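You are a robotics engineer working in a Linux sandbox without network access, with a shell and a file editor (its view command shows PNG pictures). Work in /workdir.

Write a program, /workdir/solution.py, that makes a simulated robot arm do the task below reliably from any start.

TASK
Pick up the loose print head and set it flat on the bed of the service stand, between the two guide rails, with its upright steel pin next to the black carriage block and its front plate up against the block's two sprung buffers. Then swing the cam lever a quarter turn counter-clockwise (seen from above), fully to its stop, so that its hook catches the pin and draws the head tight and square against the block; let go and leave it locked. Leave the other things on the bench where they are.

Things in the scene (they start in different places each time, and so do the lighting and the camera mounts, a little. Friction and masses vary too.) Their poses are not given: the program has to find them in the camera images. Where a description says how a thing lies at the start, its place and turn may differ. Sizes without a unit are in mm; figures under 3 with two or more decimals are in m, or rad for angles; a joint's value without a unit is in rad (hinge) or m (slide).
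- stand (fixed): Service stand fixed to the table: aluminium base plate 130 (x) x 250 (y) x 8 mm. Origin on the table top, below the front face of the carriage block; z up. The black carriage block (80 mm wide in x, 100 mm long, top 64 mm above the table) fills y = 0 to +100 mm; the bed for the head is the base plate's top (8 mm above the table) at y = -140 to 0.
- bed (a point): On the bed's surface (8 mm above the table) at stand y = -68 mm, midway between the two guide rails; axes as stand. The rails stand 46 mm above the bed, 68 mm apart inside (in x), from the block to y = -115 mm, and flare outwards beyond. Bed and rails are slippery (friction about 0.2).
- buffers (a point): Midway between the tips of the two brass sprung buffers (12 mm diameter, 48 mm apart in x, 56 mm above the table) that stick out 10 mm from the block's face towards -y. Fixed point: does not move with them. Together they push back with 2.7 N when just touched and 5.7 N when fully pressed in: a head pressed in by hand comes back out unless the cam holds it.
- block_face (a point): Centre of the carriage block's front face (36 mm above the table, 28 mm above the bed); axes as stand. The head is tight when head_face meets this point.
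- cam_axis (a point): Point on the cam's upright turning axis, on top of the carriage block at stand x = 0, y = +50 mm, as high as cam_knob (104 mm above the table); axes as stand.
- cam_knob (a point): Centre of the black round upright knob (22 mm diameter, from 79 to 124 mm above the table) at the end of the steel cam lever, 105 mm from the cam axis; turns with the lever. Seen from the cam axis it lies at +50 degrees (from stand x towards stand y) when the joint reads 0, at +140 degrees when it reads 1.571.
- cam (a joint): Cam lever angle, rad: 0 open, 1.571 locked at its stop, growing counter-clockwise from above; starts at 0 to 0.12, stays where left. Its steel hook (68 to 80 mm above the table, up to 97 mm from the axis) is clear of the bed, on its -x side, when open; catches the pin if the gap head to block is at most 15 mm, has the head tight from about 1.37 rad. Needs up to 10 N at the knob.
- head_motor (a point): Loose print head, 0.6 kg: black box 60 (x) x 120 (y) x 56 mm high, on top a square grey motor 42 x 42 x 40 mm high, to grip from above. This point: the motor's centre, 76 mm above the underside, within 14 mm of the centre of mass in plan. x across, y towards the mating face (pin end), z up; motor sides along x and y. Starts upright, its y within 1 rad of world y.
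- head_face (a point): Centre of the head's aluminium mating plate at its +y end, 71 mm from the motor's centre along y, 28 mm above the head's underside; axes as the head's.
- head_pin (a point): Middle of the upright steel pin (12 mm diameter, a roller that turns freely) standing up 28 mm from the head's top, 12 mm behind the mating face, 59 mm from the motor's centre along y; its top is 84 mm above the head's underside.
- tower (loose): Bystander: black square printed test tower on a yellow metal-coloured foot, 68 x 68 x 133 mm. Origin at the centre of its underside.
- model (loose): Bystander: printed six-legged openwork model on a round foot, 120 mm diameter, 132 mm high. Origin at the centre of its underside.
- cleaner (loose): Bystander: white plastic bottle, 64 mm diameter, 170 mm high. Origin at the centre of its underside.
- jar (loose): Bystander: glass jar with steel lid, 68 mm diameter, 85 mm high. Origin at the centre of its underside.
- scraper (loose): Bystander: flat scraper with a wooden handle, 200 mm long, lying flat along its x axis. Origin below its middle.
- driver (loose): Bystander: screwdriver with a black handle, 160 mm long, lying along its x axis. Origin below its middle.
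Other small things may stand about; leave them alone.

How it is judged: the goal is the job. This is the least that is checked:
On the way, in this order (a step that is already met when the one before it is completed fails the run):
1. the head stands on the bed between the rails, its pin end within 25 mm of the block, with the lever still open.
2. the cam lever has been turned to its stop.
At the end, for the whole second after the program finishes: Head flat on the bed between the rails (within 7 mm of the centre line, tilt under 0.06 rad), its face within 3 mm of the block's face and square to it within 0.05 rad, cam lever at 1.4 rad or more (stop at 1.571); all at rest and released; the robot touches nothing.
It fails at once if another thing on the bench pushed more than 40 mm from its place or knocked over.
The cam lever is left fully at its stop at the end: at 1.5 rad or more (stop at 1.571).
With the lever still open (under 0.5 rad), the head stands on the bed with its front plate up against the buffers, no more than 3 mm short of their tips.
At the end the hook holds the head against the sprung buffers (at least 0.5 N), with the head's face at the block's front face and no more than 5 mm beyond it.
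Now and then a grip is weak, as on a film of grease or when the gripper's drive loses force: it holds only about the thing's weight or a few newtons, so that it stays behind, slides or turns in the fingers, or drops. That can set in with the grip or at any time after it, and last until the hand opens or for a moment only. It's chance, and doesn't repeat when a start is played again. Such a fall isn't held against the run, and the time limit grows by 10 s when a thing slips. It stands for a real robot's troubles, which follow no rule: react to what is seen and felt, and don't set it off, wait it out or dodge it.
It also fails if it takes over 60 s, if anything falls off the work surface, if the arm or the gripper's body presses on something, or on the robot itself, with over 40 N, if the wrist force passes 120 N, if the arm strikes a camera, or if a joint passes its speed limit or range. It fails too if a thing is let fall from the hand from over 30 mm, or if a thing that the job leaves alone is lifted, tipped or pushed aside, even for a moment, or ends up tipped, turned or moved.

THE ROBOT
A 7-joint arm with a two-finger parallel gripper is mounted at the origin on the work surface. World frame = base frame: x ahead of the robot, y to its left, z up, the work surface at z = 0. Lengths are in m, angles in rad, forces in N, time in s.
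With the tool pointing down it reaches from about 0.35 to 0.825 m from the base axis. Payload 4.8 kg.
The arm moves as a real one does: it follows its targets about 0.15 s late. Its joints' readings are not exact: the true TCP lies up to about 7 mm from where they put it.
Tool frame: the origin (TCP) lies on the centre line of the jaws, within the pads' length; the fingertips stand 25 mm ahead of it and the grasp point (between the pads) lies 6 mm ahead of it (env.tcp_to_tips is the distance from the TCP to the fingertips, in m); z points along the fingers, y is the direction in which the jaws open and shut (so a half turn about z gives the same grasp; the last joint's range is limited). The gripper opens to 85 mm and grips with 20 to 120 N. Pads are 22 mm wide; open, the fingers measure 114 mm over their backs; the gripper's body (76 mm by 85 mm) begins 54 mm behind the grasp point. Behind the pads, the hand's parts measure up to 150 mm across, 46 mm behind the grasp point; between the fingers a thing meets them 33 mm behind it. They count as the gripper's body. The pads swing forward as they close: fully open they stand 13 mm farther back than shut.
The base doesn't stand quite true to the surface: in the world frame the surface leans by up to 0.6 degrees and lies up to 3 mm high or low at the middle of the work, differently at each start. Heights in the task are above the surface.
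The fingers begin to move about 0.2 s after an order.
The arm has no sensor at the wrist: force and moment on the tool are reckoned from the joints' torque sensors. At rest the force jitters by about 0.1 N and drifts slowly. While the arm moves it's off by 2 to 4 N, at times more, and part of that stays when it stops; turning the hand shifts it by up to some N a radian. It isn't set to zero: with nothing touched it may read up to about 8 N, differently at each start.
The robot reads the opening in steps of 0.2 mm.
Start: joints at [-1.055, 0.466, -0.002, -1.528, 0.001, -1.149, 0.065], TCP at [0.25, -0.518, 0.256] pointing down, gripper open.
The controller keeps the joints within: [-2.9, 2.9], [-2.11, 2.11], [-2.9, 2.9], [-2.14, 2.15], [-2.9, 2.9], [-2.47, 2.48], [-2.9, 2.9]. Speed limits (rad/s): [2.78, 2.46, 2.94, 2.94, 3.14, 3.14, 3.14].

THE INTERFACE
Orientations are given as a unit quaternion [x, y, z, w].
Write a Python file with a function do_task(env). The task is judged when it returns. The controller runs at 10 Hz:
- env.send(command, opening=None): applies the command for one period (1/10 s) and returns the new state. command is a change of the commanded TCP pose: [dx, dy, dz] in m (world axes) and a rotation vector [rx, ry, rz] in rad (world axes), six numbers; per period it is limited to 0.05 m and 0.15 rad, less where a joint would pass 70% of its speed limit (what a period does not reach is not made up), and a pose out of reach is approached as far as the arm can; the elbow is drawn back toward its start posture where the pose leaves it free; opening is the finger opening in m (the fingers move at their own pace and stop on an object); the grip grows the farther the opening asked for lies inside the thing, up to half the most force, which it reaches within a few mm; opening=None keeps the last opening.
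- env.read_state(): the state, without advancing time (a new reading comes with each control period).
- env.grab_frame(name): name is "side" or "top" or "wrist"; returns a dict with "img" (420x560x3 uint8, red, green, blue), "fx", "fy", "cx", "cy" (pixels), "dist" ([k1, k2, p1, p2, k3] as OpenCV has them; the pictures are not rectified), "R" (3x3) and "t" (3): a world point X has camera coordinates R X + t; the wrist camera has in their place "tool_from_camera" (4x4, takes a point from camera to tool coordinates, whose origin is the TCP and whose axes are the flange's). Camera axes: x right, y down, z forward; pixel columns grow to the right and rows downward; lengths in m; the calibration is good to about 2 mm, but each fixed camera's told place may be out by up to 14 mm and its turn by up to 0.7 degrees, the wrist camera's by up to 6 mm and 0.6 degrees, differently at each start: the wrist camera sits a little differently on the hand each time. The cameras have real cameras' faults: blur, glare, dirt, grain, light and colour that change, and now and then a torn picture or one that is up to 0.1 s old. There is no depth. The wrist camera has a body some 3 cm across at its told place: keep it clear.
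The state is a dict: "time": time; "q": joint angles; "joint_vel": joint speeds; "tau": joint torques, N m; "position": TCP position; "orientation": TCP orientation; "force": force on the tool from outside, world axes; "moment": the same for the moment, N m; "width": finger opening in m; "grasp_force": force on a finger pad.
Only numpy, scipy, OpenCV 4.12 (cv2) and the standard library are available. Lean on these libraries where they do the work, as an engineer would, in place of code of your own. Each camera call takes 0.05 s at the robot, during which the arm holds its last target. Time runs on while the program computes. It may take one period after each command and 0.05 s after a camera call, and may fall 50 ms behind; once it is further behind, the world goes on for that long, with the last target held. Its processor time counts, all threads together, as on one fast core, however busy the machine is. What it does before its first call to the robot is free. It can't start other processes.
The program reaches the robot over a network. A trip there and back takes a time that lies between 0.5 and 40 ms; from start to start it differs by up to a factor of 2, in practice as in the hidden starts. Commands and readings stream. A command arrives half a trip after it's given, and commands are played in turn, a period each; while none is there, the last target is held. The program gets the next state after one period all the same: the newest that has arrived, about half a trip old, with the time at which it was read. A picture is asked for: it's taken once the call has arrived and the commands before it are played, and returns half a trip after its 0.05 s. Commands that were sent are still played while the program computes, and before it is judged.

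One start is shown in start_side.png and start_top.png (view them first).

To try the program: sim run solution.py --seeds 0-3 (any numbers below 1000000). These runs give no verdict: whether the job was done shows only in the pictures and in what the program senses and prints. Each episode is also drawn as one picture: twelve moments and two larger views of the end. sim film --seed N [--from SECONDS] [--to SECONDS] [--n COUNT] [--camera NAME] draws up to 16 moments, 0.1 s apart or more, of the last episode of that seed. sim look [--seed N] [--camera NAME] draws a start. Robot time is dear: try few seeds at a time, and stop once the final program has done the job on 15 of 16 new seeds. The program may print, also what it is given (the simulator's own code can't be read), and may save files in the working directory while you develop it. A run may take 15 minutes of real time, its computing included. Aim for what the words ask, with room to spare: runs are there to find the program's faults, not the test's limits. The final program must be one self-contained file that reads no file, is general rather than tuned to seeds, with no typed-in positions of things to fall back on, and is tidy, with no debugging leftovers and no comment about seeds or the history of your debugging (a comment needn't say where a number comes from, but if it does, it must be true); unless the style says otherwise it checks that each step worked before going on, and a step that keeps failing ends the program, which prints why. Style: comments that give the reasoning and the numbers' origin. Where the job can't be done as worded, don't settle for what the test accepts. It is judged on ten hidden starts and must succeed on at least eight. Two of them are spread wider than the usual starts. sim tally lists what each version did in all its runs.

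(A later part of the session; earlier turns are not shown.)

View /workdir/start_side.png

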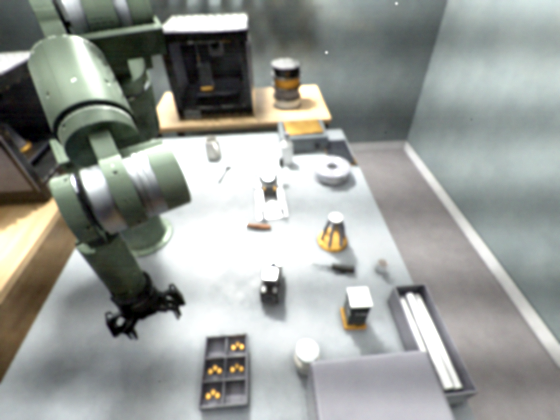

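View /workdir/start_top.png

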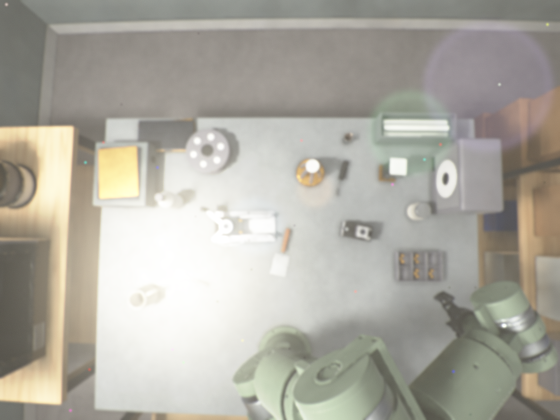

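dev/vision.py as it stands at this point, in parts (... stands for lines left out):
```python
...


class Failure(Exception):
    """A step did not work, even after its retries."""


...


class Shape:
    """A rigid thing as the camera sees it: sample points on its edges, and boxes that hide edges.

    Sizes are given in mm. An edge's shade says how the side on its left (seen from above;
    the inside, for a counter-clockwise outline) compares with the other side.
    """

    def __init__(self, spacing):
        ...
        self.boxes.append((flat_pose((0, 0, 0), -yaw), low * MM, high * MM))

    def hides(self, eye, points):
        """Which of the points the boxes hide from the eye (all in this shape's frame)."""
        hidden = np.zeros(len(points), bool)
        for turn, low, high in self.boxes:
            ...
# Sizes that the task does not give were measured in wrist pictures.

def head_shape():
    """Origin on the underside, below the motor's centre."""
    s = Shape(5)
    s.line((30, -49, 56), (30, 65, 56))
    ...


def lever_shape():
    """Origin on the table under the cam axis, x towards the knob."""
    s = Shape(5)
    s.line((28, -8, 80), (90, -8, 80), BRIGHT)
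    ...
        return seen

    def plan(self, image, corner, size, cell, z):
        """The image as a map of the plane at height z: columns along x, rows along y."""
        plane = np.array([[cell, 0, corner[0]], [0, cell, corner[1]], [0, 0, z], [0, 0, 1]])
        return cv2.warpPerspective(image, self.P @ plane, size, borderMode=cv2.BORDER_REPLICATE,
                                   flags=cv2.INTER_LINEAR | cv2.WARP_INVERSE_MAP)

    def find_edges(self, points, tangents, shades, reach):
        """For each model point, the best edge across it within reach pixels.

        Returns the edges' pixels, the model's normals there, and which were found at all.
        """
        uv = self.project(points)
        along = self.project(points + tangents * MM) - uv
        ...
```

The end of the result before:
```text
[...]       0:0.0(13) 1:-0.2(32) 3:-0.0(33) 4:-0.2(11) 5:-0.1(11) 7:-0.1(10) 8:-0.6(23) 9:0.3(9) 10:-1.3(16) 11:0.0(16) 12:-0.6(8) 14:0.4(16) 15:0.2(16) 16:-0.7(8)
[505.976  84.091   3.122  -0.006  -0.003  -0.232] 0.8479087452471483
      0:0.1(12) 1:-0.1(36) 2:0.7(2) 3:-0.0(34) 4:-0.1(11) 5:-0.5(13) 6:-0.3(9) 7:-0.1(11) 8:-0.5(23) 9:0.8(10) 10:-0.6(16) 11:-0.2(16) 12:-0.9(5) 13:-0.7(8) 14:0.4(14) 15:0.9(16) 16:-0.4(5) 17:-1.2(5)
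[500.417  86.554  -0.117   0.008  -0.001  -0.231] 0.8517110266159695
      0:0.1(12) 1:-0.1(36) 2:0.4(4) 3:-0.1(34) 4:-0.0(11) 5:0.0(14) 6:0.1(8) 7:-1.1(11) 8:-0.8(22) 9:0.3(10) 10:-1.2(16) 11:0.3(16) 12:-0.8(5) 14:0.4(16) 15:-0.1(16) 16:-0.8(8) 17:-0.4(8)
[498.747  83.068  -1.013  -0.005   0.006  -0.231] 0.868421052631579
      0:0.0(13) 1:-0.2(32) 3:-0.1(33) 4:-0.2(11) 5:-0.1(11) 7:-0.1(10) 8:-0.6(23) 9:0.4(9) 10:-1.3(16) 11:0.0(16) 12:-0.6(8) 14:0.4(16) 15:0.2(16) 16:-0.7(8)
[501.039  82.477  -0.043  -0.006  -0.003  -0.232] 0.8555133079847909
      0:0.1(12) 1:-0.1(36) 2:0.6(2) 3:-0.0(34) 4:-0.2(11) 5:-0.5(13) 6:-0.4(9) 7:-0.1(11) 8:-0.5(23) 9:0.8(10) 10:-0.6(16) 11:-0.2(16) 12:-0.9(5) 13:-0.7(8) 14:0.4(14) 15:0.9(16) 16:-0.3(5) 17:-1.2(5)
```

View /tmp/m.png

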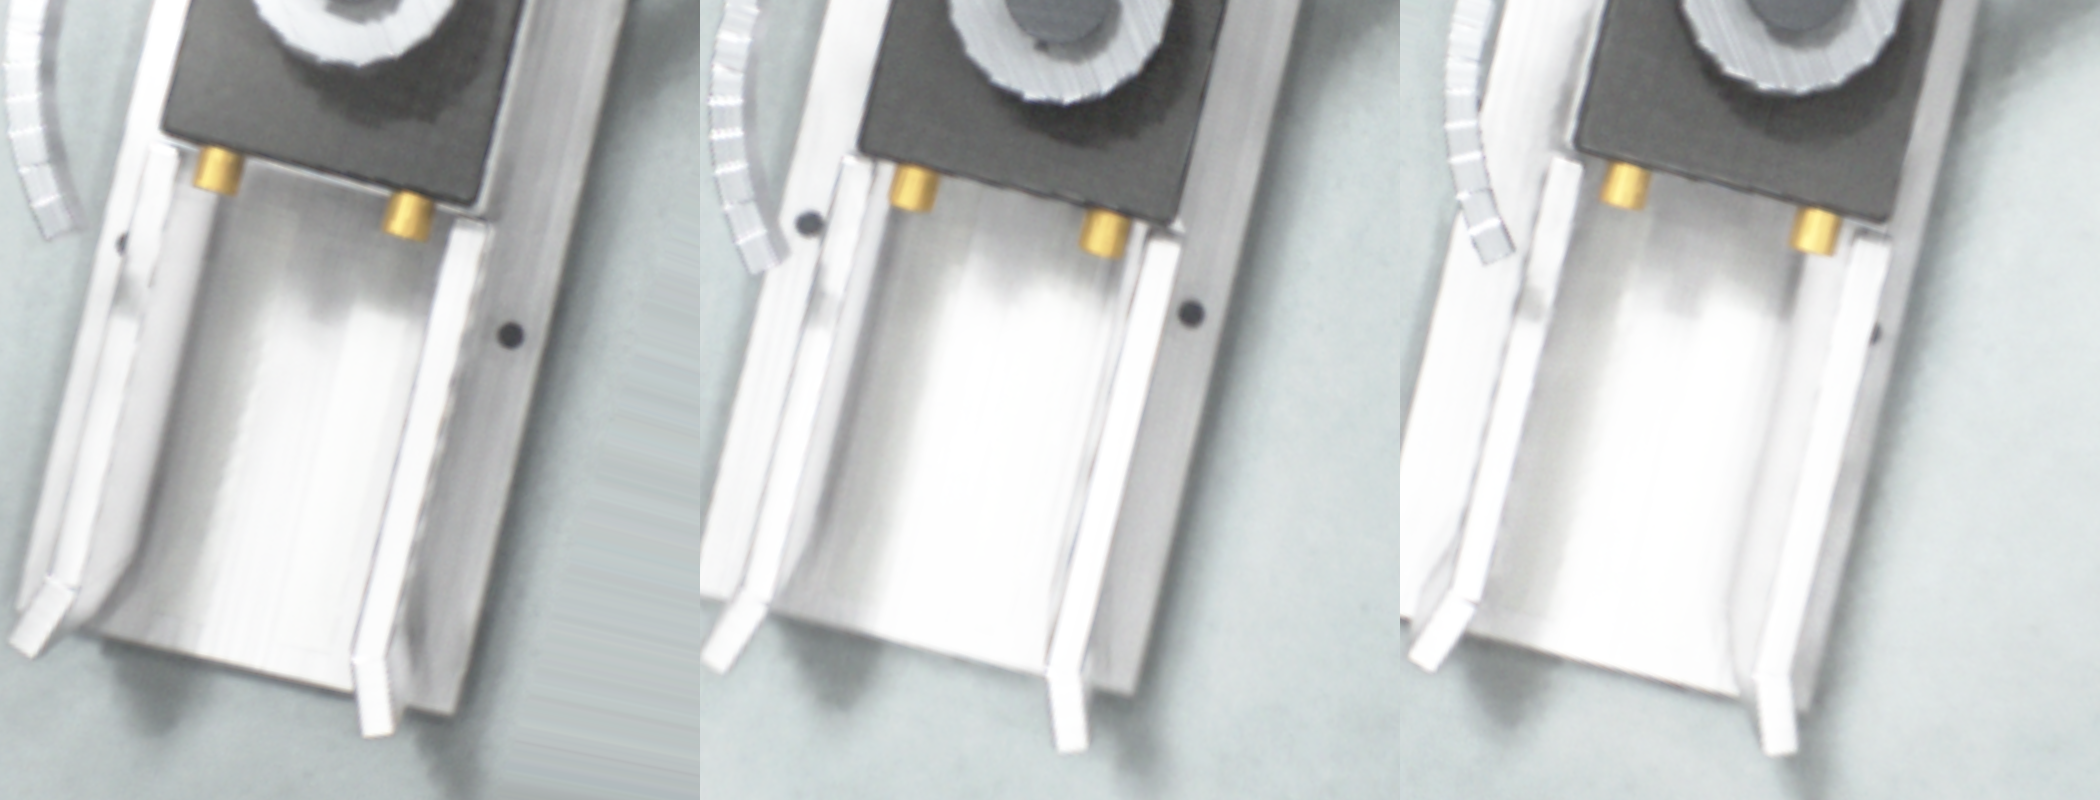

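```bash
cd /workdir; cat > solution.py <<'E'
"""Dock the print head on the service stand and lock it with the cam lever.

Everything is measured with the wrist camera, by fitting edge models of the head, the stand
and the lever to its pictures. Head and stand are compared within one picture wherever it
matters, so that the errors of the joints and of the camera's mount cancel. After each action
the program looks again and picks the next action from what it sees; that is also how it
recovers from a slip.
"""
import itertools

import cv2
import numpy as np
from numpy.linalg import inv, norm
from scipy.optimize import least_squares
from scipy.spatial.transform import Rotation

cv2.setNumThreads(1)   # the time of all threads counts, so more of them gain nothing

MM = 1e-3
PERIOD = 0.1

# From the task's description.
BED_Z = 0.008
MOTOR_TO_FACE = 0.071
MOTOR_WIDTH = 0.042
BUFFER_LENGTH = 0.010
CAM_AXIS_Y = 0.050
KNOB_BEARING = np.radians(50)
KNOB_RADIUS = 0.105
KNOB_WIDTH = 0.022
CAM_STOP = np.pi / 2

# Heights of the TCP above the table.
LOOKOUT_Z = 0.45    # from here the camera takes in about 0.7 m by 0.5 m
TRAVEL_Z = 0.19     # the fingertips pass over tower and model (133 mm) and the knob (124 mm)
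KNOB_GRIP_Z = 0.116     # fingertips 12 mm above the lever, 32 mm down the knob
MOTOR_GRIP_Z = 0.086    # above the head's underside: fingertips 8 mm clear of the head's top

CARRY_Z = 0.066     # the head's underside: clears the rails (54 mm), and little more, as it may drop
HOVER_GAP = 0.020   # head to block while it is let down: 10 mm clear of the buffers
SEAT_GAP = 0.0093   # just into the buffers; from deeper in they would shoot the released head back

# Lookouts (x, y of the TCP) that together cover the arm's reach, the middle of it first.
LOOKOUTS = [(0.55, -0.20), (0.57, 0.17), (0.57, 0.0), (0.45, -0.36), (0.68, -0.20), (0.55, 0.34)]


class Failure(Exception):
    """A step did not work, even after its retries."""


class Mishap(Exception):
    """The head slipped or met something; the action is given up and tried afresh."""


# ------------------------------------------------------------------ geometry

def pose(xyz=(0, 0, 0), rotvec=(0, 0, 0)):
    T = np.eye(4)
    T[:3, :3] = cv2.Rodrigues(np.array(rotvec, float))[0]
    T[:3, 3] = xyz
    return T


def flat_pose(xyz, yaw):
    return pose(xyz, (0, 0, yaw))


def hand_pose(xyz, yaw):
    """The tool pointing down, with its x axis (the camera's side) at this yaw."""
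    return flat_pose(xyz, yaw) @ pose(rotvec=(np.pi, 0, 0))


def apply(T, points):
    return np.asarray(points) @ T[:3, :3].T + T[:3, 3]


def yaw_of(T):
    return np.arctan2(T[1, 0], T[0, 0])


def tilt_of(T):
    return np.arccos(np.clip(T[2, 2], -1, 1))


def difference(A, B):
    """The shift and the turn, in world axes, that take pose A to pose B."""
    return B[:3, 3] - A[:3, 3], Rotation.from_matrix(B[:3, :3] @ A[:3, :3].T).as_rotvec()


def between(A, B, share):
    shift, turn = difference(A, B)
    T = pose(rotvec=turn * share) @ A
    T[:3, 3] = A[:3, 3] + shift * share
    return T


def at_height(T, z):
    return pose((0, 0, z - T[2, 3])) @ T


def levelled(T, about):
    """A tilt under 0.04 rad is mostly the measurement's own: take it out, about a given point."""
    if tilt_of(T) > 0.04:
        return T
    return flat_pose(apply(T, about), yaw_of(T)) @ pose(-np.array(about))


def ease(steps):
    """Shares of a move that start and end at zero speed; the peak is 1.5 times the mean."""
    u = np.arange(1, steps + 1) / steps
    return u * u * (3 - 2 * u)


# -------------------------------------------------------------------- models

DARK, EITHER, BRIGHT = -1, 0, 1


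class Shape:
    """A rigid thing as the camera sees it: sample points on its edges, and boxes that hide edges.

    Sizes are given in mm. An edge's shade says how the side on its left (seen from the camera;
    the inside, for a counter-clockwise outline) compares with the other side.
    """

    def __init__(self, spacing=5):
        self.spacing = spacing
        self.points, self.tangents = np.zeros((0, 3)), np.zeros((0, 3))
        self.shades = np.zeros(0)
        self.boxes = []

    def _add(self, points, tangents, shade):
        self.points = np.vstack([self.points, points * MM])
        self.tangents = np.vstack([self.tangents, np.broadcast_to(tangents, points.shape)])
        self.shades = np.r_[self.shades, np.full(len(points), shade)]

    def line(self, a, b, shade=EITHER):
        a, b = np.array(a, float), np.array(b, float)
        n = max(1, round(norm(b - a) / self.spacing))
        self._add(a + np.outer((np.arange(n) + 0.5) / n, b - a), (b - a) / norm(b - a), shade)

    def rectangle(self, x0, x1, y0, y1, z, shade=EITHER):
        corners = [(x0, y0, z), (x1, y0, z), (x1, y1, z), (x0, y1, z)]
        for a, b in zip(corners, corners[1:] + corners[:1]):
            self.line(a, b, shade)

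    def circle(self, x, y, z, r, shade=EITHER):
        a = np.linspace(0, 2 * np.pi, max(10, round(2 * np.pi * r / self.spacing)), endpoint=False)
        c, s, zero = np.cos(a), np.sin(a), np.zeros_like(a)
        self._add(np.c_[x + r * c, y + r * s, z + zero], np.c_[-s, c, zero], shade)

    def box(self, x0, x1, y0, y1, z0, z1, yaw=0.0):
        # Shrunk a little, so that a box does not hide the edges that lie on it.
        low, high = np.array([x0, y0, z0]) + 0.3, np.array([x1, y1, z1]) - 0.3
        self.boxes.append((flat_pose((0, 0, 0), -yaw), low * MM, high * MM))

    def hides(self, eye, points):
        """Which of the points the boxes hide from the eye (all in this shape's frame)."""
        hidden = np.zeros(len(points), bool)
        for turn, low, high in self.boxes:
            origin = apply(turn, eye)
            ray = apply(turn, points) - origin + 1e-12
            a, b = (low - origin) / ray, (high - origin) / ray
            enter, leave = np.minimum(a, b).max(1), np.maximum(a, b).min(1)
            hidden |= (enter < leave) & (enter < 1) & (leave > 0)
        return hidden


# In the shapes below, the sizes that the task does not give were measured in wrist pictures.

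def head_shape():
    """Origin on the underside, below the motor's centre."""
    s = Shape(4)
    s.line((30, -49, 56), (30, 71, 56))
    s.line((30, 71, 56), (-30, 71, 56))
    s.line((-30, 71, 56), (-30, -49, 56))
    s.line((-30, -49, 56), (30, -49, 56))
    s.line((30, 65, 56), (11, 65, 56), DARK)      # black top against the aluminium plate,
    s.line((-11, 65, 56), (-30, 65, 56), DARK)    # on both sides of the pin's collar
    s.rectangle(-30, 30, -49, 71, 0)
    s.rectangle(-21, 21, -21, 21, 96)
    s.circle(0, 0, 97, 11, DARK)                  # boss on the motor
    s.circle(0, 59, 84, 6, BRIGHT)                # top of the pin
    s.box(-30, 30, -49, 71, 0, 56)
    s.box(-21, 21, -21, 21, 56, 96)
    s.box(-6, 6, 53, 65, 56, 84)
    return s


def stand_shape():
    s = Shape(6)
    s.rectangle(-65, 65, -140, 110, 8)
    s.rectangle(-40, 40, 0, 100, 64, DARK)
    s.circle(0, 50, 82, 25.6, BRIGHT)             # the cam's hub
    s.circle(0, 50, 86, 12, DARK)                 # and its cap
    for side in (-1, 1):
        for x in (35, 43):                        # top of a rail, inside its rounded edges
            s.line((side * x, -115, 54), (side * x, -6, 54))
        for y in (-30, 90):                       # bolts
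            s.circle(side * 56, y, 10, 3.6, DARK)
        s.box(side * 39 - 4, side * 39 + 4, -115, -5, 8, 54)
        s.box(side * 42 - 8, side * 42 + 8, -138, -115, 8, 54)   # its flared end
        s.box(side * 24 - 6, side * 24 + 6, -10, 0, 50, 62)      # a buffer
    s.box(-40, 40, 0, 100, 8, 64)
    return s


def lever_shape():
    """Origin on the table under the cam axis, x towards the knob."""
    s = Shape(5)
    s.line((28, -8, 80), (90, -8, 80), BRIGHT)
    s.line((90, 8, 80), (28, 8, 80), BRIGHT)
    s.circle(105, 0, 124, 11)
    arm = np.radians(86)                          # the arm that carries the hook
    turn = flat_pose((0, 0, 0), arm)
    s.line(*apply(turn, [(28, -7, 80), (68, -7, 80)]), BRIGHT)
    s.line(*apply(turn, [(68, 7, 80), (28, 7, 80)]), BRIGHT)
    s.box(0, 118, -9, 9, 68, 80)
    s.box(94, 116, -11, 11, 80, 124)
    s.box(0, 78, -8, 8, 68, 80, arm)
    for angle, radius in ((100, 74), (120, 74), (140, 76), (158, 84), (174, 91)):   # the hook
        s.box(radius - 7, radius + 7, -16, 16, 68, 80, np.radians(angle))
    return s


def finger_shape(width):
    """In the tool frame: the outline of the pads, and the fingers as generous boxes."""
    s = Shape(2)
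    inner = width / 2 / MM
    tip = 25 - 13 * (width / 0.085) ** 2          # the pads swing back as they open
    for side in (-1, 1):
        y = side * inner
        for a, b in [((-10.6, y, tip - 20), (-10.6, y, tip - 3)),
                     ((-8, y, tip), (8, y, tip)),
                     ((9.7, y + side, tip), (9.7, y + side * 6, tip)),
                     ((10.6, y + side * 7, tip - 2), (10.6, y + side * 7, tip - 9))]:
            s.line(*((b, a) if side > 0 else (a, b)), DARK)
        s.box(-13, 13, *sorted((y - side, y + side * 16)), tip - 45, tip + 2)
        s.box(-20, 20, *sorted((y - side * 8, side * 75)), tip - 70, tip - 36)
    return s


HEAD, STAND, LEVER = head_shape(), stand_shape(), lever_shape()
MOTOR = (0, 0, 0.076)
FACE = (0, MOTOR_TO_FACE, 0.056)   # top edge of the front plate: on the bed, level with the block's top
HEAD_GRIP = hand_pose((0, 0, MOTOR_GRIP_Z), np.pi / 2)   # the camera looks down on the pin end
# Corners of the head's top, by which two of its poses are compared.
HEAD_CORNERS = np.array([(x, y, 56) for x in (-30, 30) for y in (-20, 71)]) * MM


def lever_pose(stand, cam):
    return stand @ flat_pose((0, CAM_AXIS_Y, 0), KNOB_BEARING + cam)


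def cam_angle(stand, point):
    """The cam's angle if the knob is at this point."""
    x, y, _ = apply(inv(lever_pose(stand, 0)), point)
    return np.arctan2(y, x)


def head_moved(A, B):
    return norm(apply(A, HEAD_CORNERS) - apply(B, HEAD_CORNERS), axis=1).max()


# -------------------------------------------------------------------- vision

EDGE_MIN = 0.008   # least slope of an edge, per pixel, in the square root of brightness (0 to 1)
ON_EDGE = 1.2      # pixels within which a model point counts as lying on an edge

# How far a guessed pose is likely off, along and about the shape's own x, y, z.
STANDING = (0.005, 0.005, 0.005, 0.008, 0.008, 0.05)
ASKEW = (0.008, 0.008, 0.008, 0.15, 0.15, 0.08)
IN_HAND = (0.001, 0.003, 0.003, 0.04, 0.005, 0.01)   # the pads fix x and two of the turns
KNOWN = (0.002, 0.002, 0.0003, 0.001, 0.001, 0.004)
ON_BED = (0.003, 0.003, 0, 0, 0, 0.03)


class View:
    """One wrist picture with the place it was taken from. This camera's lens has no distortion."""

    def __init__(self, frame, tool, tool_from_camera, fingers=None):
        self.colour = frame["img"]
        # The square root evens out the contrast of edges in shadow and in full light.
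        grey = np.sqrt(cv2.cvtColor(self.colour, cv2.COLOR_RGB2GRAY).astype(np.float32) / 255)
        self.grey = cv2.GaussianBlur(grey, (0, 0), 0.7)
        K = np.array([[frame["fx"], 0, frame["cx"]], [0, frame["fy"], frame["cy"]], [0, 0, 1]])
        self.tool = tool
        self.eye = (tool @ tool_from_camera)[:3, 3]
        self.P = K @ inv(tool @ tool_from_camera)[:3]
        self.fingers = [(fingers, tool)] if fingers else []

    def project(self, points):
        h = points @ self.P[:, :3].T + self.P[:, 3]
        return h[:, :2] / h[:, 2:]

    def sees(self, points, things=()):
        """Which points are in the picture and hidden by neither the fingers nor (shape, pose) things."""
        uv = self.project(points)
        rows, columns = self.grey.shape
        seen = ((uv > 4) & (uv < (columns - 5, rows - 5))).all(1)
        for shape, T in [*things, *self.fingers]:
            seen &= ~shape.hides(apply(inv(T), self.eye), apply(inv(T), points))
        return seen

    def plan(self, image, corner, size, cell, z):
        """The image as a map of the plane at height z: columns along x, rows along y."""
        plane = np.array([[cell, 0, corner[0]], [0, cell, corner[1]], [0, 0, z], [0, 0, 1]])
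        return cv2.warpPerspective(image, self.P @ plane, size, borderMode=cv2.BORDER_REPLICATE,
                                   flags=cv2.INTER_LINEAR | cv2.WARP_INVERSE_MAP)

    def find_edges(self, points, tangents, shades, reach):
        """For each model point, the best edge across it within reach pixels.

        Returns the edges' pixels, the model's normals there, and which were found at all.
        """
        uv = self.project(points)
        along = self.project(points + tangents * MM) - uv
        along /= norm(along, axis=1, keepdims=True)
        left = np.c_[along[:, 1], -along[:, 0]]
        steps = np.arange(-reach - 1, reach + 1.01, 0.5)
        profile = 0
        for shift in (-1.5, 0, 1.5):   # averaged along the edge, against grain
            grid = (uv + shift * along)[:, None] + steps[:, None] * left[:, None]
            profile += cv2.remap(self.grey, grid.astype(np.float32), None, cv2.INTER_LINEAR,
                                 borderMode=cv2.BORDER_REPLICATE) / 3
        slope = profile[:, 2:] - profile[:, :-2]
        slope = np.where(shades[:, None] == EITHER, np.abs(slope), slope * shades[:, None])
        before, middle, after, steps = slope[:, :-2], slope[:, 1:-1], slope[:, 2:], steps[2:-2]
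        peak = (middle >= before) & (middle > after) & (middle > EDGE_MIN)
        merit = peak * np.sqrt(np.abs(middle)) * np.exp(-0.5 * (steps / reach) ** 2)
        k = np.arange(len(uv)), merit.argmax(1)
        bend = np.where(peak[k], before[k] - 2 * middle[k] + after[k], -1)
        offset = steps[k[1]] + 0.25 * (before[k] - after[k]) / bend   # top of the parabola
        return uv + offset[:, None] * left, left, peak[k]


def fit(view, shape, guess, slack, others=(), reaches=(8, 4, 2.5), solid=True):
    """Refine a pose by laying the shape's edges on the picture's, searching ever more narrowly.

    Returns the pose and its quality: the share of the visible edge points that lie on edges.
    """
    def moved(x):
        return guess @ pose(x[:3] * slack[:3], x[3:] * slack[3:])

    x = np.zeros(6)
    for reach in reaches:
        T = moved(x)
        seen = view.sees(apply(T, shape.points), [(shape, T), *others] if solid else others)
        if seen.sum() < 12:
            return guess, 0.0
        pixels, normals, found = view.find_edges(
            apply(T, shape.points[seen]), shape.tangents[seen] @ T[:3, :3].T, shape.shades[seen], reach)
        points, pixels, normals = shape.points[seen][found], pixels[found], normals[found]

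        def misses(x):
            return ((view.project(apply(moved(x), points)) - pixels) * normals).sum(1)

        def residuals(x):
            # Cauchy's loss for the edges, some of which are the wrong ones; a plain one for the guess.
            m, scale = misses(x), reach / 4
            return np.r_[np.sign(m) * scale * np.sqrt(np.log1p((m / scale) ** 2)), x]

        x = least_squares(residuals, x, method="lm", xtol=1e-3, ftol=1e-3, x_scale=1.0).x
    return moved(x), (np.abs(misses(x)) < ON_EDGE).sum() / seen.sum()


def best_fit(view, shape, guesses, slack, others=(), reaches=(6, 3, 2)):
    return max((fit(view, shape, T, slack, others, reaches) for T in guesses), key=lambda r: r[1])


def search(view, shape, centre, span, yaws, count):
    """The likeliest upright poses of a shape within span of a centre, as guesses for fit().

    Level edges keep their form in a map of their own height, so each model point votes
    with a shifted copy of that map's edges of its direction.
    """
    cell, margin, bins = 0.003, 60, 16
    n = 2 * int(span / cell) + 1
    corner = np.array(centre[:2]) - (n // 2 + margin) * cell
    chosen = np.flatnonzero(shape.points[:, 2] > 0)[::2]   # the foot is lost in its own shadow
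    levels = np.round(shape.points[chosen, 2] / 0.008) * 0.008
    smooth = cv2.GaussianBlur(view.grey, (0, 0), 0.8)
    votes = {}
    for z in set(levels):
        plan = view.plan(smooth, corner, (n + 2 * margin,) * 2, cell, centre[2] + z)
        gx, gy = cv2.Scharr(plan, -1, 1, 0, scale=1 / 32), cv2.Scharr(plan, -1, 0, 1, scale=1 / 32)
        strength = cv2.magnitude(gx, gy) + 1e-6
        weight = strength / (strength + 0.025)   # a strong edge counts little more than a fair one
        signed = []
        for a in np.arange(bins, dtype=np.float32) * (2 * np.pi / bins):
            cosine = np.maximum(gx * np.cos(a) + gy * np.sin(a), 0) / strength
            signed.append(cv2.GaussianBlur(weight * cv2.pow(cosine, 8), (3, 3), 0))
        votes[z] = signed, [np.maximum(signed[b], signed[b + bins // 2]) for b in range(bins // 2)] * 2
    best, best_yaw = np.zeros((n, n), np.float32), np.zeros((n, n))
    for yaw in yaws:
        turn = flat_pose((0, 0, 0), yaw)
        cells = np.round(apply(turn, shape.points[chosen])[:, :2] / cell).astype(int) + margin
        t, shades = apply(turn, shape.tangents[chosen]), shape.shades[chosen]
        brighter = np.arctan2(t[:, 1], t[:, 0]) + np.where(shades == DARK, -1, 1) * np.pi / 2
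        directions = np.round(brighter / (2 * np.pi) * bins).astype(int) % bins
        score = np.zeros((n, n), np.float32)
        for (i, j), z, shade, b in zip(cells, levels, shades, directions):
            score += votes[z][int(shade == EITHER)][b][j:j + n, i:i + n]
        best_yaw[score > best] = yaw
        best = np.maximum(best, score)
    poses = []
    for _ in range(count):
        i, j = cv2.minMaxLoc(best)[3]
        poses.append(flat_pose((*(corner + (np.array([i, j]) + margin) * cell), centre[2]), best_yaw[j, i]))
        cv2.circle(best, (i, j), 4, 0, -1)
    return poses


def fit_cam(view, stand, guesses, others=()):
    """The lever's angle and the fit's quality."""
    lever, quality = best_fit(view, LEVER, [lever_pose(stand, a) for a in guesses],
                              (0.0005, 0.0005, 0, 0, 0, 0.1), others, (10, 4, 2))
    return cam_angle(stand, apply(lever, (KNOB_RADIUS, 0, 0))) , quality


class Clutter:
    """A map of what lies on the bench, for choosing the head's way over it.

    Low things show as edges on the plain table: the head clears them, but should not be over
    them if it slips. Tower and model reach up to its height, and are known by their yellow feet.
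    """
    CELL, CORNER, SIZE = 0.004, np.array([0.2, -0.65]), (200, 275)

    def __init__(self, sightings, floor):
        """sightings: views, each with the pose that the head had in it."""
        x, y = np.meshgrid(*(c + self.CELL * np.arange(n) for c, n in zip(self.CORNER, self.SIZE)))
        ground = np.c_[x.ravel(), y.ravel(), np.full(x.size, floor + 0.008)]
        edges, yellow = np.zeros(x.shape, np.uint8), np.zeros(x.shape, np.uint8)
        for view, head in sightings:
            seen = view.sees(ground, [(HEAD, head)]).reshape(x.shape).astype(np.uint8)
            seen = cv2.erode(seen, np.ones((5, 5)))
            plan = view.plan(cv2.GaussianBlur(view.colour, (0, 0), 1), self.CORNER, self.SIZE,
                             self.CELL, floor + 0.008)
            edges |= seen & cv2.Canny(plan, 90, 160)
            yellow |= seen & cv2.inRange(cv2.cvtColor(plan, cv2.COLOR_RGB2HSV), (15, 90, 50), (32, 255, 255))
        tall = np.zeros_like(yellow)
        # A foot shows only in parts round the thing on it; brass nozzles and buffers are smaller.
        joined = cv2.morphologyEx(yellow, cv2.MORPH_CLOSE, np.ones((7, 7)))
        for outline in cv2.findContours(joined, cv2.RETR_EXTERNAL, cv2.CHAIN_APPROX_SIMPLE)[0]:
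            if cv2.minEnclosingCircle(outline)[1] * self.CELL > 0.025:
                cv2.fillConvexPoly(tall, cv2.convexHull(outline), 1)
        self.to_low, self.to_tall = (cv2.distanceTransform(1 - m, cv2.DIST_L2, 3).clip(0, 100) * self.CELL
                                     for m in (edges, tall))

    def costs(self, places):
        """For head places (x, y, yaw): how much is below or close by; 0 over the bare table."""
        u, v = (a.ravel() for a in np.meshgrid(np.linspace(-0.03, 0.03, 5), np.linspace(-0.049, 0.071, 9)))
        x, y, yaw = places.T[:, :, None]
        i = (x + u * np.cos(yaw) - v * np.sin(yaw) - self.CORNER[0]) / self.CELL
        j = (y + u * np.sin(yaw) + v * np.cos(yaw) - self.CORNER[1]) / self.CELL
        low, tall = (cv2.remap(m, i.astype(np.float32), j.astype(np.float32), cv2.INTER_LINEAR,
                               borderMode=cv2.BORDER_REPLICATE) for m in (self.to_low, self.to_tall))
        return (low < 0.012).mean(1) + 20 * np.maximum(0, 1 - tall.min(1) / 0.04) ** 2

    def route(self, start, end):
        """The cheapest of a family of arcs between two head poses, as places (x, y, yaw)."""
        a, b = (np.r_[T[:2, 3], yaw_of(T)] for T in (start, end))
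        u = np.linspace(0, 1, 31)[:, None]
        offsets = np.arange(-0.12, 0.121, 0.04)
        routes = [(1 - u) ** 2 * a + 2 * u * (1 - u) * ((a + b) / 2 + (dx, dy, early * (b - a)[2])) + u * u * b
                  for dx, dy, early in itertools.product(offsets, offsets, (0, -0.5, 0.5))]

        def cost(places):
            length = norm(np.diff(places[:, :2], axis=0), axis=1).sum()
            return (0.1 + self.costs(places).mean()) * (length + 0.1)

        return min(routes, key=cost)


# ----------------------------------------------------------------------- arm

class Arm:
    """Smooth moves to absolute poses, on top of the controller's changes of pose."""

    def __init__(self, env):
        self.env = env
        self.state = env.read_state()
        self.goal = self.tool
        self.opening = 0.085

    @property
    def tool(self):
        return pose(self.state["position"], Rotation.from_quat(self.state["orientation"]).as_rotvec())

    def step(self, goal=None):
        goal = self.goal if goal is None else goal
        self.state = self.env.send(np.concatenate(difference(self.goal, goal)), self.opening)
        self.goal = goal

    def move(self, target, speed=0.45, turn_speed=1.35, watch=None):
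        """The top speeds stay inside the controller's limits of 0.5 m/s and 1.5 rad/s."""
        start = self.goal
        shift, turn = difference(start, target)
        seconds = 1.5 * max(norm(shift) / speed, norm(turn) / turn_speed)
        seconds = max(seconds, np.sqrt(6 * norm(shift) / 1.5))   # at most 1.5 m/s2
        for share in ease(int(seconds / PERIOD) + 1):
            self.step(between(start, target, share))
            if watch:
                watch()

    def settle(self):
        """Wait until the arm has caught up, so that pictures and readings agree."""
        for i in range(10):
            before = self.state["position"]
            self.step()
            if i >= 2 and norm(self.state["position"] - before) < 0.5 * MM:
                return

    def reach(self, target, **how):
        """Move and settle. What the controller dropped at a joint's limit is made up."""
        for _ in range(3):
            self.move(target, **how)
            self.settle()
            shift, turn = difference(self.tool, target)
            if norm(shift) < 0.005 and norm(turn) < 0.025:
                return
            self.goal = self.tool
        raise Failure(f"the arm cannot reach {target[:3, 3].round(3)}")

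    def travel(self, target):
        """Reach a high pose, first rising straight up from among the things."""
        if self.goal[2, 3] < TRAVEL_Z - 0.03:
            self.move(at_height(self.goal, TRAVEL_Z - 0.02))
        self.reach(target)

    def lower(self, z, speed, force):
        """Go down to height z or until something pushes back. Says whether something did."""
        rest = self.state["force"][2]
        while self.goal[2, 3] > z + 1e-6:
            self.step(at_height(self.goal, max(z, self.goal[2, 3] - speed * PERIOD)))
            if self.state["force"][2] - rest > force:
                self.step(at_height(self.goal, self.tool[2, 3]))   # take back the lead over the arm
                return True
        return False

    def fingers(self, opening):
        """Order an opening and wait until the fingers, which start 0.2 s late, have stopped."""
        self.opening = opening
        for i in range(20):
            before = self.state["width"]
            self.step()
            if i >= 4 and abs(self.state["width"] - before) < 0.3 * MM:
                break
        return self.state["width"]

    def watch_force(self, limit=25):
        """A watch for move() that backs off from a collision. The reading errs by some N in motion."""
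        rest = self.state["force"]

        def watch():
            if norm(self.state["force"] - rest) > limit:
                self.step(self.tool)
                raise Mishap("the hand or its load ran into something")
        return watch


# ----------------------------------------------------------------------- job

class Job:
    def __init__(self, env):
        self.env, self.arm = env, Arm(env)
        self.mount_errors = []
        self.sightings = []
        self.head = self.stand = None   # poses as last seen
        self.hold = None                # the head's pose in the tool frame, while it is gripped
        self.cam = 0.06

    def say(self, text):
        print(f"{self.arm.state['time']:5.1f} s  {text}")

    # ---- looking

    def picture(self, calibrate=False):
        """A wrist picture. With calibrate, the open pads in it also tell how the camera sits on the hand."""
        frame = self.env.grab_frame("wrist")
        self.arm.state = self.env.read_state()
        told, fingers = frame["tool_from_camera"], finger_shape(self.arm.state["width"])
        if calibrate:
            guesses = [pose((x, y, 0)) for x in (-0.004, 0.002) for y in (-0.003, 0.003)]
            view = View(frame, np.eye(4), told)
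            error, quality = max((fit(view, fingers, T, (0.004,) * 3 + (0,) * 3, (), (16, 8, 4, 2.5), False)
                                  for T in guesses), key=lambda r: r[1])
            if quality > 0.6:
                self.mount_errors.append(error[:3, 3])
        error = np.median(self.mount_errors, axis=0) if self.mount_errors else np.zeros(3)
        return View(frame, self.arm.tool, pose(-error) @ told, fingers)

    def measure(self, what, method, least):
        """Repeat method(view) -> (pose, quality) until two pictures agree, as one may be torn or old."""
        results = []
        for _ in range(5):
            view = self.picture()
            T, quality = method(view)
            self.say(f"DBG {what} q={quality:.2f} {(T[:3,3]*1e3).round(1)} {Rotation.from_matrix(T[:3,:3]).as_rotvec().round(3)}")
            if quality > least:
                for other in results:
                    if head_moved(T, other) < 0.002:
                        return between(T, other, 0.5), view
                results.append(T)
            self.arm.step()
        return None, view

    def survey(self):
        """Find head and stand roughly, from high up."""
        self.picture(calibrate=True)
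        for x, y in LOOKOUTS:
            self.arm.travel(hand_pose((x, y, LOOKOUT_Z), np.pi / 2))
            view = self.picture(calibrate=True)
            self.sightings.append(view)
            if self.head is None:
                self.head = self.spot(view, HEAD, np.arange(-1.5, 1.51, 0.075))
            if self.stand is None:
                self.stand = self.spot(view, STAND, np.arange(-1.0, 1.01, 0.05))
            if self.head is not None and self.stand is not None:
                self.say(f"DBG mount {np.round(np.array(self.mount_errors)*1e3,1).tolist()}")
                return
        raise Failure(f"the {'head' if self.head is None else 'stand'} is nowhere to be seen")

    def spot(self, view, shape, yaws):
        """The shape's pose in a lookout picture, if it is there and mostly in view."""
        guesses = search(view, shape, (*view.tool[:2, 3] - (0, 0.05), 0), 0.3, yaws, 4)
        T, quality = best_fit(view, shape, guesses, STANDING, reaches=(5, 3, 2))
        points = apply(T, shape.points)
        self.say(f"DBG spot q={quality:.2f} {view.sees(points).mean():.2f} {(T[:3,3]*1e3).round(1)} {yaw_of(T):.3f}")
        if quality > 0.68 and view.sees(points).mean() > 0.6:
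            return T
        return None

    def look_at_stand(self, y, z, others=()):
        """Measure the stand with the TCP over this point of its centre line."""
        self.arm.travel(levelled(self.stand, (0, 0, 0)) @ hand_pose((0, y, z), np.pi / 2))

        def method(view):
            # The stand has many parallel edges; a search keeps the fit from taking the wrong ones.
            guesses = search(view, STAND, self.stand[:3, 3], 0.015, [yaw_of(self.stand)], 1)
            return best_fit(view, STAND, [*guesses, self.stand], STANDING,
                            [(LEVER, lever_pose(self.stand, self.cam)), *others])

        stand, view = self.measure("stand", method, 0.5)
        if stand is None:
            raise Failure("the stand cannot be made out from close by")
        self.stand = stand
        return view

    def look_at_head(self, lost):
        """Measure the head from straight above. If it was lost, it may have turned or lie askew."""
        if lost:
            self.arm.travel(hand_pose((*self.head[:2, 3], 0.27), yaw_of(self.head) + np.pi / 2))
            self.head = at_height(self.head, self.stand[2, 3])

        def method(view):
            span, turn = (0.12, 0.9) if lost else (0.018, 0.075)
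            guesses = search(view, HEAD, self.head[:3, 3], span,
                             yaw_of(self.head) + np.arange(-turn, turn + 0.01, 0.075), 3 if lost else 1)
            others = [(STAND, self.stand)]
            upright = best_fit(view, HEAD, [*guesses, self.head], STANDING, others)
            if upright[1] > 0.75:
                return upright
            tilts = [(0, 0, 0), (0.15, 0, 0), (-0.15, 0, 0), (0, 0.2, 0), (0, -0.2, 0)]
            guesses = [T @ pose(MOTOR, r) @ pose(-np.array(MOTOR)) for T in guesses[:2] for r in tilts]
            askew = best_fit(view, HEAD, guesses, ASKEW, others, (10, 5, 3, 2))
            return askew if askew[1] > upright[1] + 0.08 else upright

        for _ in range(2 if lost else 1):
            if not lost:
                self.arm.travel(hand_pose((*self.head[:2, 3], TRAVEL_Z), yaw_of(self.head) + np.pi / 2))
            head, view = self.measure("head", method, 0.55)
            if head is None:
                raise Failure("the head is not to be found standing where it was left")
            self.head, lost = head, False
        return view

    def look_at_both(self):
        """Measure stand, lever and the head on the bed, all from one place."""
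        self.look_at_stand(0.06, 0.24, [(HEAD, self.head)])
        cams = []

        def method(view):
            cam, quality = fit_cam(view, self.stand, self.cam + np.array([0, -0.12, 0.12]))
            if quality < 0.55:
                cam, quality = fit_cam(view, self.stand, np.arange(0, 1.61, 0.1))
            self.say(f"DBG cam {cam:.3f} q={quality:.2f}")
            if quality < 0.4:
                return self.head, 0.0
            cams.append(cam)
            guesses = [self.docked(gap) for gap in (0, 0.005, 0.01, 0.015, 0.02, 0.03)]
            return best_fit(view, HEAD, guesses, ON_BED, [(STAND, self.stand), (LEVER, lever_pose(self.stand, cam))])

        head, _ = self.measure("bed", method, 0.55)
        if not cams:
            raise Failure("the lever cannot be made out")
        self.cam = np.median(cams)
        if head is not None:
            self.head = head
        return head is not None

    def docked(self, gap, lift=0.0):
        """The head's pose on the bed's centre line, its face this far from the block."""
        return self.stand @ pose((0, -MOTOR_TO_FACE - gap, BED_Z + lift))

    def gap(self):
        return -apply(inv(self.stand) @ self.head, FACE)[1]

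    def in_channel(self):
        """Whether the head stands flat on the bed, between the rails."""
        T = inv(self.stand) @ self.head
        return (abs(T[0, 3]) < 0.007 and -0.13 < T[1, 3] < -0.06 and abs(T[2, 3] - BED_Z) < 0.005
                and tilt_of(T) < 0.05 and abs(yaw_of(T)) < 0.1)

    # ---- moving the head

    def grip_head(self):
        arm = self.arm
        grip = levelled(self.head, MOTOR) @ HEAD_GRIP
        if tilt_of(self.head) > 0.6:
            raise Failure("the head has fallen over")
        arm.opening = MOTOR_WIDTH + 0.022   # no wider than needed, for the neighbours' sake
        arm.move(grip @ pose((0, 0, -0.055)))
        arm.reach(grip, speed=0.12, watch=arm.watch_force())
        width = arm.fingers(MOTOR_WIDTH - 0.012)   # deep enough for the full grip
        if abs(width - MOTOR_WIDTH) > 0.004:
            raise Mishap(f"the fingers closed to {width / MM:.0f} mm, which is not the motor")
        head, view = self.measure(
            "in hand", lambda v: best_fit(v, HEAD, [v.tool @ inv(HEAD_GRIP), self.head], IN_HAND, (), (12, 6, 2.5)), 0.45)
        if head is None:
            raise Mishap("the head is not seen in the hand")
        self.head, self.hold = head, inv(view.tool) @ head
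        self.say(f"DBG hold {((HEAD_GRIP@self.hold)[:3,3]*1e3).round(1)} w {width*1e3:.1f} gf {arm.state['grasp_force']:.0f}")

    def check_hold(self):
        """Make sure by eye that the head still sits in the hand as it was gripped."""
        for _ in range(2):   # one bad picture is not a slip
            view = self.picture()
            head, quality = fit(view, HEAD, view.tool @ self.hold, IN_HAND)
            moved = head_moved(head, view.tool @ self.hold)
            self.say(f"DBG chk q={quality:.2f} moved {moved*1e3:.1f} gf {self.arm.state['grasp_force']:.0f} w {self.arm.state['width']*1e3:.1f} F {self.arm.state['force'].round(1)}")
            if quality > 0.45 and moved < 0.003:
                return view
        raise Mishap("the head slipped in the fingers")

    def watch_load(self):
        """A watch for moves with the head: feels for it at each step and looks at every fourth."""
        watch_force, steps = self.arm.watch_force(), itertools.count(1)

        def watch():
            self.head = self.arm.tool @ self.hold
            if self.arm.state["width"] < MOTOR_WIDTH - 0.004:
                raise Mishap("the head dropped out of the fingers")
            watch_force()
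            if next(steps) % 4 == 0:
                self.check_hold()
        return watch

    def hand_for(self, head):
        """The tool's pose that puts the gripped head at this pose."""
        held = levelled(HEAD_GRIP @ self.hold, MOTOR)
        return levelled(head, FACE) @ inv(held) @ HEAD_GRIP

    def carry(self, clutter):
        """Lift the head, bring it in line with the rails off the stand, then in over the bed."""
        arm, height = self.arm, self.stand[2, 3] + CARRY_Z
        hover = self.docked(HOVER_GAP, CARRY_Z - BED_Z)
        start = flat_pose((*self.head[:2, 3], max(height, self.head[2, 3] + 0.02)), yaw_of(self.head))
        entry = self.docked(0.145, CARRY_Z - BED_Z)   # the face just short of the base plate
        local = inv(self.stand) @ start
        in_line = abs(local[0, 3]) < 0.015 and abs(yaw_of(local)) < 0.2 and local[1, 3] > -0.23
        route = None if in_line else clutter.route(start, entry)
        arm.move(self.hand_for(start), speed=0.12, watch=self.watch_load())
        self.check_hold()
        if route is not None:
            self.say(f"DBG route {route[::10].round(3).tolist()} {clutter.costs(route)[::3].round(2)}")
            self.follow(route, clutter, height)
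        arm.reach(self.hand_for(hover), speed=0.18, watch=self.watch_load())

    def follow(self, route, clutter, height):
        """Carry the head along a route. If it slips, stop over the nearest bare stretch."""
        # Paced by the way of the head's face, so that turning counts too.
        way = np.r_[0, np.cumsum(norm(np.diff(route, axis=0) * (1, 1, 0.2), axis=1))]

        def run(start, end, watch):
            for share in ease(int(1.5 * abs(end - start) / 0.22 / PERIOD) + 3):
                self.done = start + share * (end - start)
                x, y, yaw = (np.interp(self.done, way, column) for column in route.T)
                self.arm.step(self.hand_for(flat_pose((x, y, height), yaw)))
                watch()

        try:
            run(0, way[-1], self.watch_load())
        except Mishap:
            if self.arm.state["width"] > MOTOR_WIDTH - 0.004:
                refuge = way[np.argmin(clutter.costs(route) + 0.5 * np.abs(way - self.done))]
                if abs(refuge - self.done) > 0.005:
                    run(self.done, refuge, lambda: None)
                    self.head = self.arm.goal @ self.hold
            raise

    def sight_stand(self):
        """Bring the stand's pose up to date from the part that shows round the gripped head."""
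        def method(view):
            return fit(view, STAND, self.stand, KNOWN,
                       [(HEAD, view.tool @ self.hold), (LEVER, lever_pose(self.stand, self.cam))])

        stand, _ = self.measure("rails", method, 0.35)
        if stand is not None and head_moved(stand, self.stand) < 0.005:
            self.stand = stand

    def let_down(self):
        """Lower the head between the rails until it stands on the bed."""
        arm = self.arm
        self.sight_stand()
        self.check_hold()
        arm.move(self.hand_for(self.docked(HOVER_GAP, 0.052)), speed=0.05)   # 6 mm over the rails
        arm.reach(self.hand_for(self.docked(HOVER_GAP, 0.005)), speed=0.06, watch=self.watch_load())
        self.check_hold()
        # The head's own weight (6 N) leaving the hand shows the touch. With a weak grip it may
        # not be felt, so the height is bounded too and the pictures have the last word.
        felt = arm.lower(arm.goal[2, 3] - 0.009, 0.012, 6)
        self.say(f"DBG touch {felt} {(inv(self.stand) @ arm.tool @ self.hold)[2,3]*1e3:.1f} F {arm.state['force'].round(1)}")

    def push_to_buffers(self):
        """Slide the head along the bed, by eye, until it just presses on the buffers."""
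        arm = self.arm
        for _ in range(4):
            arm.settle()
            self.sight_stand()
            head, view = self.measure("slide", lambda v: fit(v, HEAD, v.tool @ self.hold, IN_HAND), 0.45)
            if head is None:
                raise Mishap("the head slipped in the fingers")
            self.head, self.hold = head, inv(view.tool) @ head
            x, y, _ = apply(inv(self.stand) @ head, FACE)
            self.say(f"DBG gap {-y*1e3:.1f} x {x*1e3:.1f} F {arm.state['force'].round(1)}")
            if abs(y + SEAT_GAP) < 0.7 * MM:
                return
            shift = self.stand[:3, :3] @ (-x, -y - SEAT_GAP, 0)
            arm.move(pose(shift) @ arm.goal, speed=0.04, watch=arm.watch_force())

    def put_down(self):
        """After a mishap: lower the head, if it is still in the hand, until it rests on something."""
        if self.hold is not None and self.arm.state["width"] > MOTOR_WIDTH - 0.004:
            over_bed = np.all(np.abs(apply(inv(self.stand), self.head[:3, 3])[:2]) < (0.065, 0.14))
            floor = self.stand[2, 3] + BED_Z * over_bed
            self.arm.lower(floor + MOTOR_GRIP_Z - 0.002, 0.04, 12)

    def dock_head(self, clutter):
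        """Grip the head, bring it to the buffers and let go. Says whether all went as planned."""
        try:
            on_bed = self.in_channel()
            self.grip_head()
            if not on_bed:
                self.carry(clutter)
                self.let_down()
            self.push_to_buffers()
            return True
        except Mishap as mishap:
            self.say(f"{mishap}; setting it down to try again")
            self.put_down()
            return False
        finally:
            self.arm.fingers(MOTOR_WIDTH + 0.022)
            self.hold = None

    # ---- turning the lever

    def turn_lever(self, end):
        """Grip the knob and swing it to one end of its range, feeling for the stop."""
        arm, stand = self.arm, levelled(self.stand, (0, CAM_AXIS_Y, 0.08))

        def hand(cam, out=0.0, z=KNOB_GRIP_Z):
            # The jaws close along the knob's way, so a pad pushes it and friction is not needed.
            return lever_pose(stand, cam) @ hand_pose((KNOB_RADIUS + out, 0, z), 0)

        arm.opening = KNOB_WIDTH + 0.03
        try:
            arm.move(hand(self.cam, z=0.165))
            arm.reach(hand(self.cam), speed=0.12, watch=arm.watch_force())
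            rest = arm.state["force"]
            width = arm.fingers(KNOB_WIDTH - 0.002)   # lightly: the knob has to turn freely
            if abs(width - KNOB_WIDTH) > 0.004 or arm.state["grasp_force"] < 1:
                raise Mishap(f"the fingers closed to {width / MM:.0f} mm, which is not the knob")
            way = np.sign(end - self.cam)
            cam, out, speed = self.cam, 0.0, 0.0
            while (cam - end) * way < 0.08:   # 8 mm at the knob: more than all errors together
                # Slow for the last stretch, so that the stop is met gently.
                speed = min(speed + 0.015, np.clip(((end - cam) * way - 0.04) / 3, 0.01, 0.07))
                cam += way * speed
                arm.step(hand(cam, out))
                radial, tangential, _ = lever_pose(stand, cam)[:3, :3].T @ (arm.state["force"] - rest)
                self.say(f"DBG turn {cam:.3f} {cam_angle(stand, arm.state['position']):.3f} r {radial:.1f} t {tangential:.1f} z {_:.1f} out {out*1e3:.1f} w {arm.state['width']*1e3:.1f} gf {arm.state['grasp_force']:.0f}")
                # Yield along the lever to what exceeds the reading's own error.
                out += (radial - np.clip(radial, -6, 6)) * 0.03 * MM
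                if -tangential * way > 22:   # the cam itself needs at most 10 N
                    break
            self.cam = cam_angle(stand, arm.state["position"])
            arm.step(hand(self.cam - way * 0.005, out))   # take the load off before letting go
        except Mishap as mishap:
            self.say(f"{mishap}; trying again")
        arm.fingers(KNOB_WIDTH + 0.03)

    # ---- the whole job

    def run(self):
        arm = self.arm
        self.survey()
        self.sightings.append(self.look_at_stand(-0.01, TRAVEL_Z))
        self.sightings.append(self.look_at_head(lost=False))
        clutter = Clutter([(view, self.head) for view in self.sightings], self.stand[2, 3])
        self.clutter = clutter
        on_bed = False
        for _ in range(8):
            gap = self.gap()
            if on_bed and self.cam > CAM_STOP - 0.035 and gap < 0.002:
                return self.say(f"locked: lever at {self.cam:.2f} rad, head {gap / MM:.1f} mm from the block")
            if on_bed and gap < BUFFER_LENGTH + 0.0015:
                self.say(f"head {gap / MM:.1f} mm from the block, lever at {self.cam:.2f} rad: locking")
                self.turn_lever(CAM_STOP)
            elif self.cam > 0.25:
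                self.say("the hook has missed the pin: opening the lever")
                self.turn_lever(0.0)
            else:
                if on_bed:
                    self.look_at_head(lost=False)
                if not self.dock_head(clutter):
                    arm.opening = 0.085
                    self.look_at_head(lost=True)
                    on_bed = False
                    continue
            arm.opening = 0.085
            on_bed = self.look_at_both()
            if not on_bed and self.cam <= 0.25:
                self.look_at_head(lost=True)
        raise Failure("the head is still not locked after all retries")


def do_task(env):
    job = Job(env)
    try:
        job.run()
    except Failure as failure:
        job.say(f"giving up: {failure}")
E
cat > dev/logrun.py <<'E'
import pickle,sys,os,time,traceback
ns={}
exec(compile(open('/workdir/solution.py').read(),'solution.py','exec'),ns)
class Wrap:
    def __init__(s,e): s.e=e;s.frames=[];s.states=[];s.tcp_to_tips=e.tcp_to_tips
    def send(s,c,opening=None):
        r=s.e.send(c,opening);s.states.append((c,opening,r));return r
    def read_state(s): return s.e.read_state()
    def grab_frame(s,n):
        f=s.e.grab_frame(n);s.frames.append((f,s.e.read_state()));return f
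def do_task(env):
    w=Wrap(env)
    try: ns['do_task'](w)
    except Exception: print(traceback.format_exc())
    finally:
        n='/workdir/data/run_%d.pkl'%(time.time()*1000%1e9);pickle.dump((w.frames,w.states),open(n,'wb'));print(n)
E
sim run dev/logrun.py --seeds 0
```

```text
seed 0: stopped at 19.90 s: the force at the wrist passed 120 N (19.9 s, 1.26 s of it while the program computed)
  peaks (forces smoothed over 0.04 s; joint_speed as a share of its limit): {'wrist_N': 131.62, 'joint_speed': 0.45}
  printed:
      3.9 s  DBG spot q=0.91 1.00 [ 534.5 -313.8    0.8] 0.343
      3.9 s  DBG spot q=0.13 0.11 [504.1  38.7   1.1] 0.003
      6.7 s  DBG spot q=0.92 1.00 [497.   82.7  -1.4] -0.232
      6.7 s  DBG mount [[-4.3, 3.0, -3.2], [-4.3, 2.9, -3.1], [-4.3, 2.9, -3.3]]
      8.7 s  DBG stand q=0.88 [499.   83.4  -0.6] [-0.004  0.006 -0.231]
      8.8 s  DBG stand q=0.86 [499.   83.5  -0.6] [-0.004  0.006 -0.231]
     11.2 s  DBG head q=0.82 [ 536.3 -314.4   -1.9] [0.008 0.003 0.341]
     11.4 s  DBG head q=0.82 [ 536.4 -313.7   -1.7] [0.009 0.002 0.34 ]
     13.7 s  DBG in hand q=0.65 [ 537.4 -318.2   -1.1] [-0.03  -0.004  0.34 ]
     13.8 s  DBG in hand q=0.65 [ 537.3 -318.2   -1.1] [-0.03  -0.004  0.341]
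     13.8 s  DBG hold [ 0.1 -4.1 -0. ] w 41.4 gf 61
     14.3 s  DBG chk q=0.63 moved 0.3 gf 61 w 41.4 F [ -2.4  -9.9 -14.6]
     14.8 s  DBG chk q=0.64 moved 0.5 gf 61 w 41.4 F [ -1.8 -10.5 -14.9]
     14.9 s  DBG chk q=0.65 moved 0.5 gf 62 w 41.4 F [ -0.9 -10.6 -14.4]
     14.9 s  DBG route [[0.537, -0.318, 0.341], [0.473, -0.308, 0.277], [0.444, -0.244, 0.087], [0.45, -0.127, -0.231]] [0.   0.04 0.04 0.02 0.   0.   0.   0.   0.   0.   0.24]
     15.4 s  DBG chk q=0.65 moved 0.5 gf 62 w 41.4 F [  0.3 -11.3 -13.7]
     15.8 s  DBG chk q=0.64 moved 0.5 gf 61 w 41.4 F [ -1.9 -11.2 -13.6]
     16.3 s  DBG chk q=0.63 moved 0.5 gf 61 w 41.4 F [ -3.9 -10.6 -12.7]
     16.8 s  DBG chk q=0.63 moved 0.4 gf 61 w 41.4 F [ -4.2  -9.3 -14. ]
     17.2 s  DBG chk q=0.51 moved 1.0 gf 61 w 41.4 F [ -5.   -9.6 -12.7]
     17.9 s  DBG chk q=0.51 moved 0.4 gf 61 w 41.4 F [ -5.6  -9.7 -14.2]
     18.4 s  DBG chk q=0.51 moved 1.0 gf 61 w 41.4 F [ -5.  -10.1 -13.2]
     19.0 s  DBG rails q=0.88 [499.6  84.1  -0.6] [-0.004  0.006 -0.234]
     19.2 s  DBG rails q=0.89 [499.6  84.4  -0.6] [-0.004  0.006 -0.234]
     19.2 s  DBG chk q=0.54 moved 4.8 gf 61 w 41.4 F [ -4.8  -9.4 -12.7]
     19.3 s  DBG chk q=0.43 moved 3.2 gf 61 w 41.4 F [ -4.8  -9.5 -12.7]
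     19.3 s  the head slipped in the fingers; setting it down to try again
    /workdir/data/run_224132274.pkl
seed 0 drawn, picture: /workdir/pics/film_6_0.png
1 run
```

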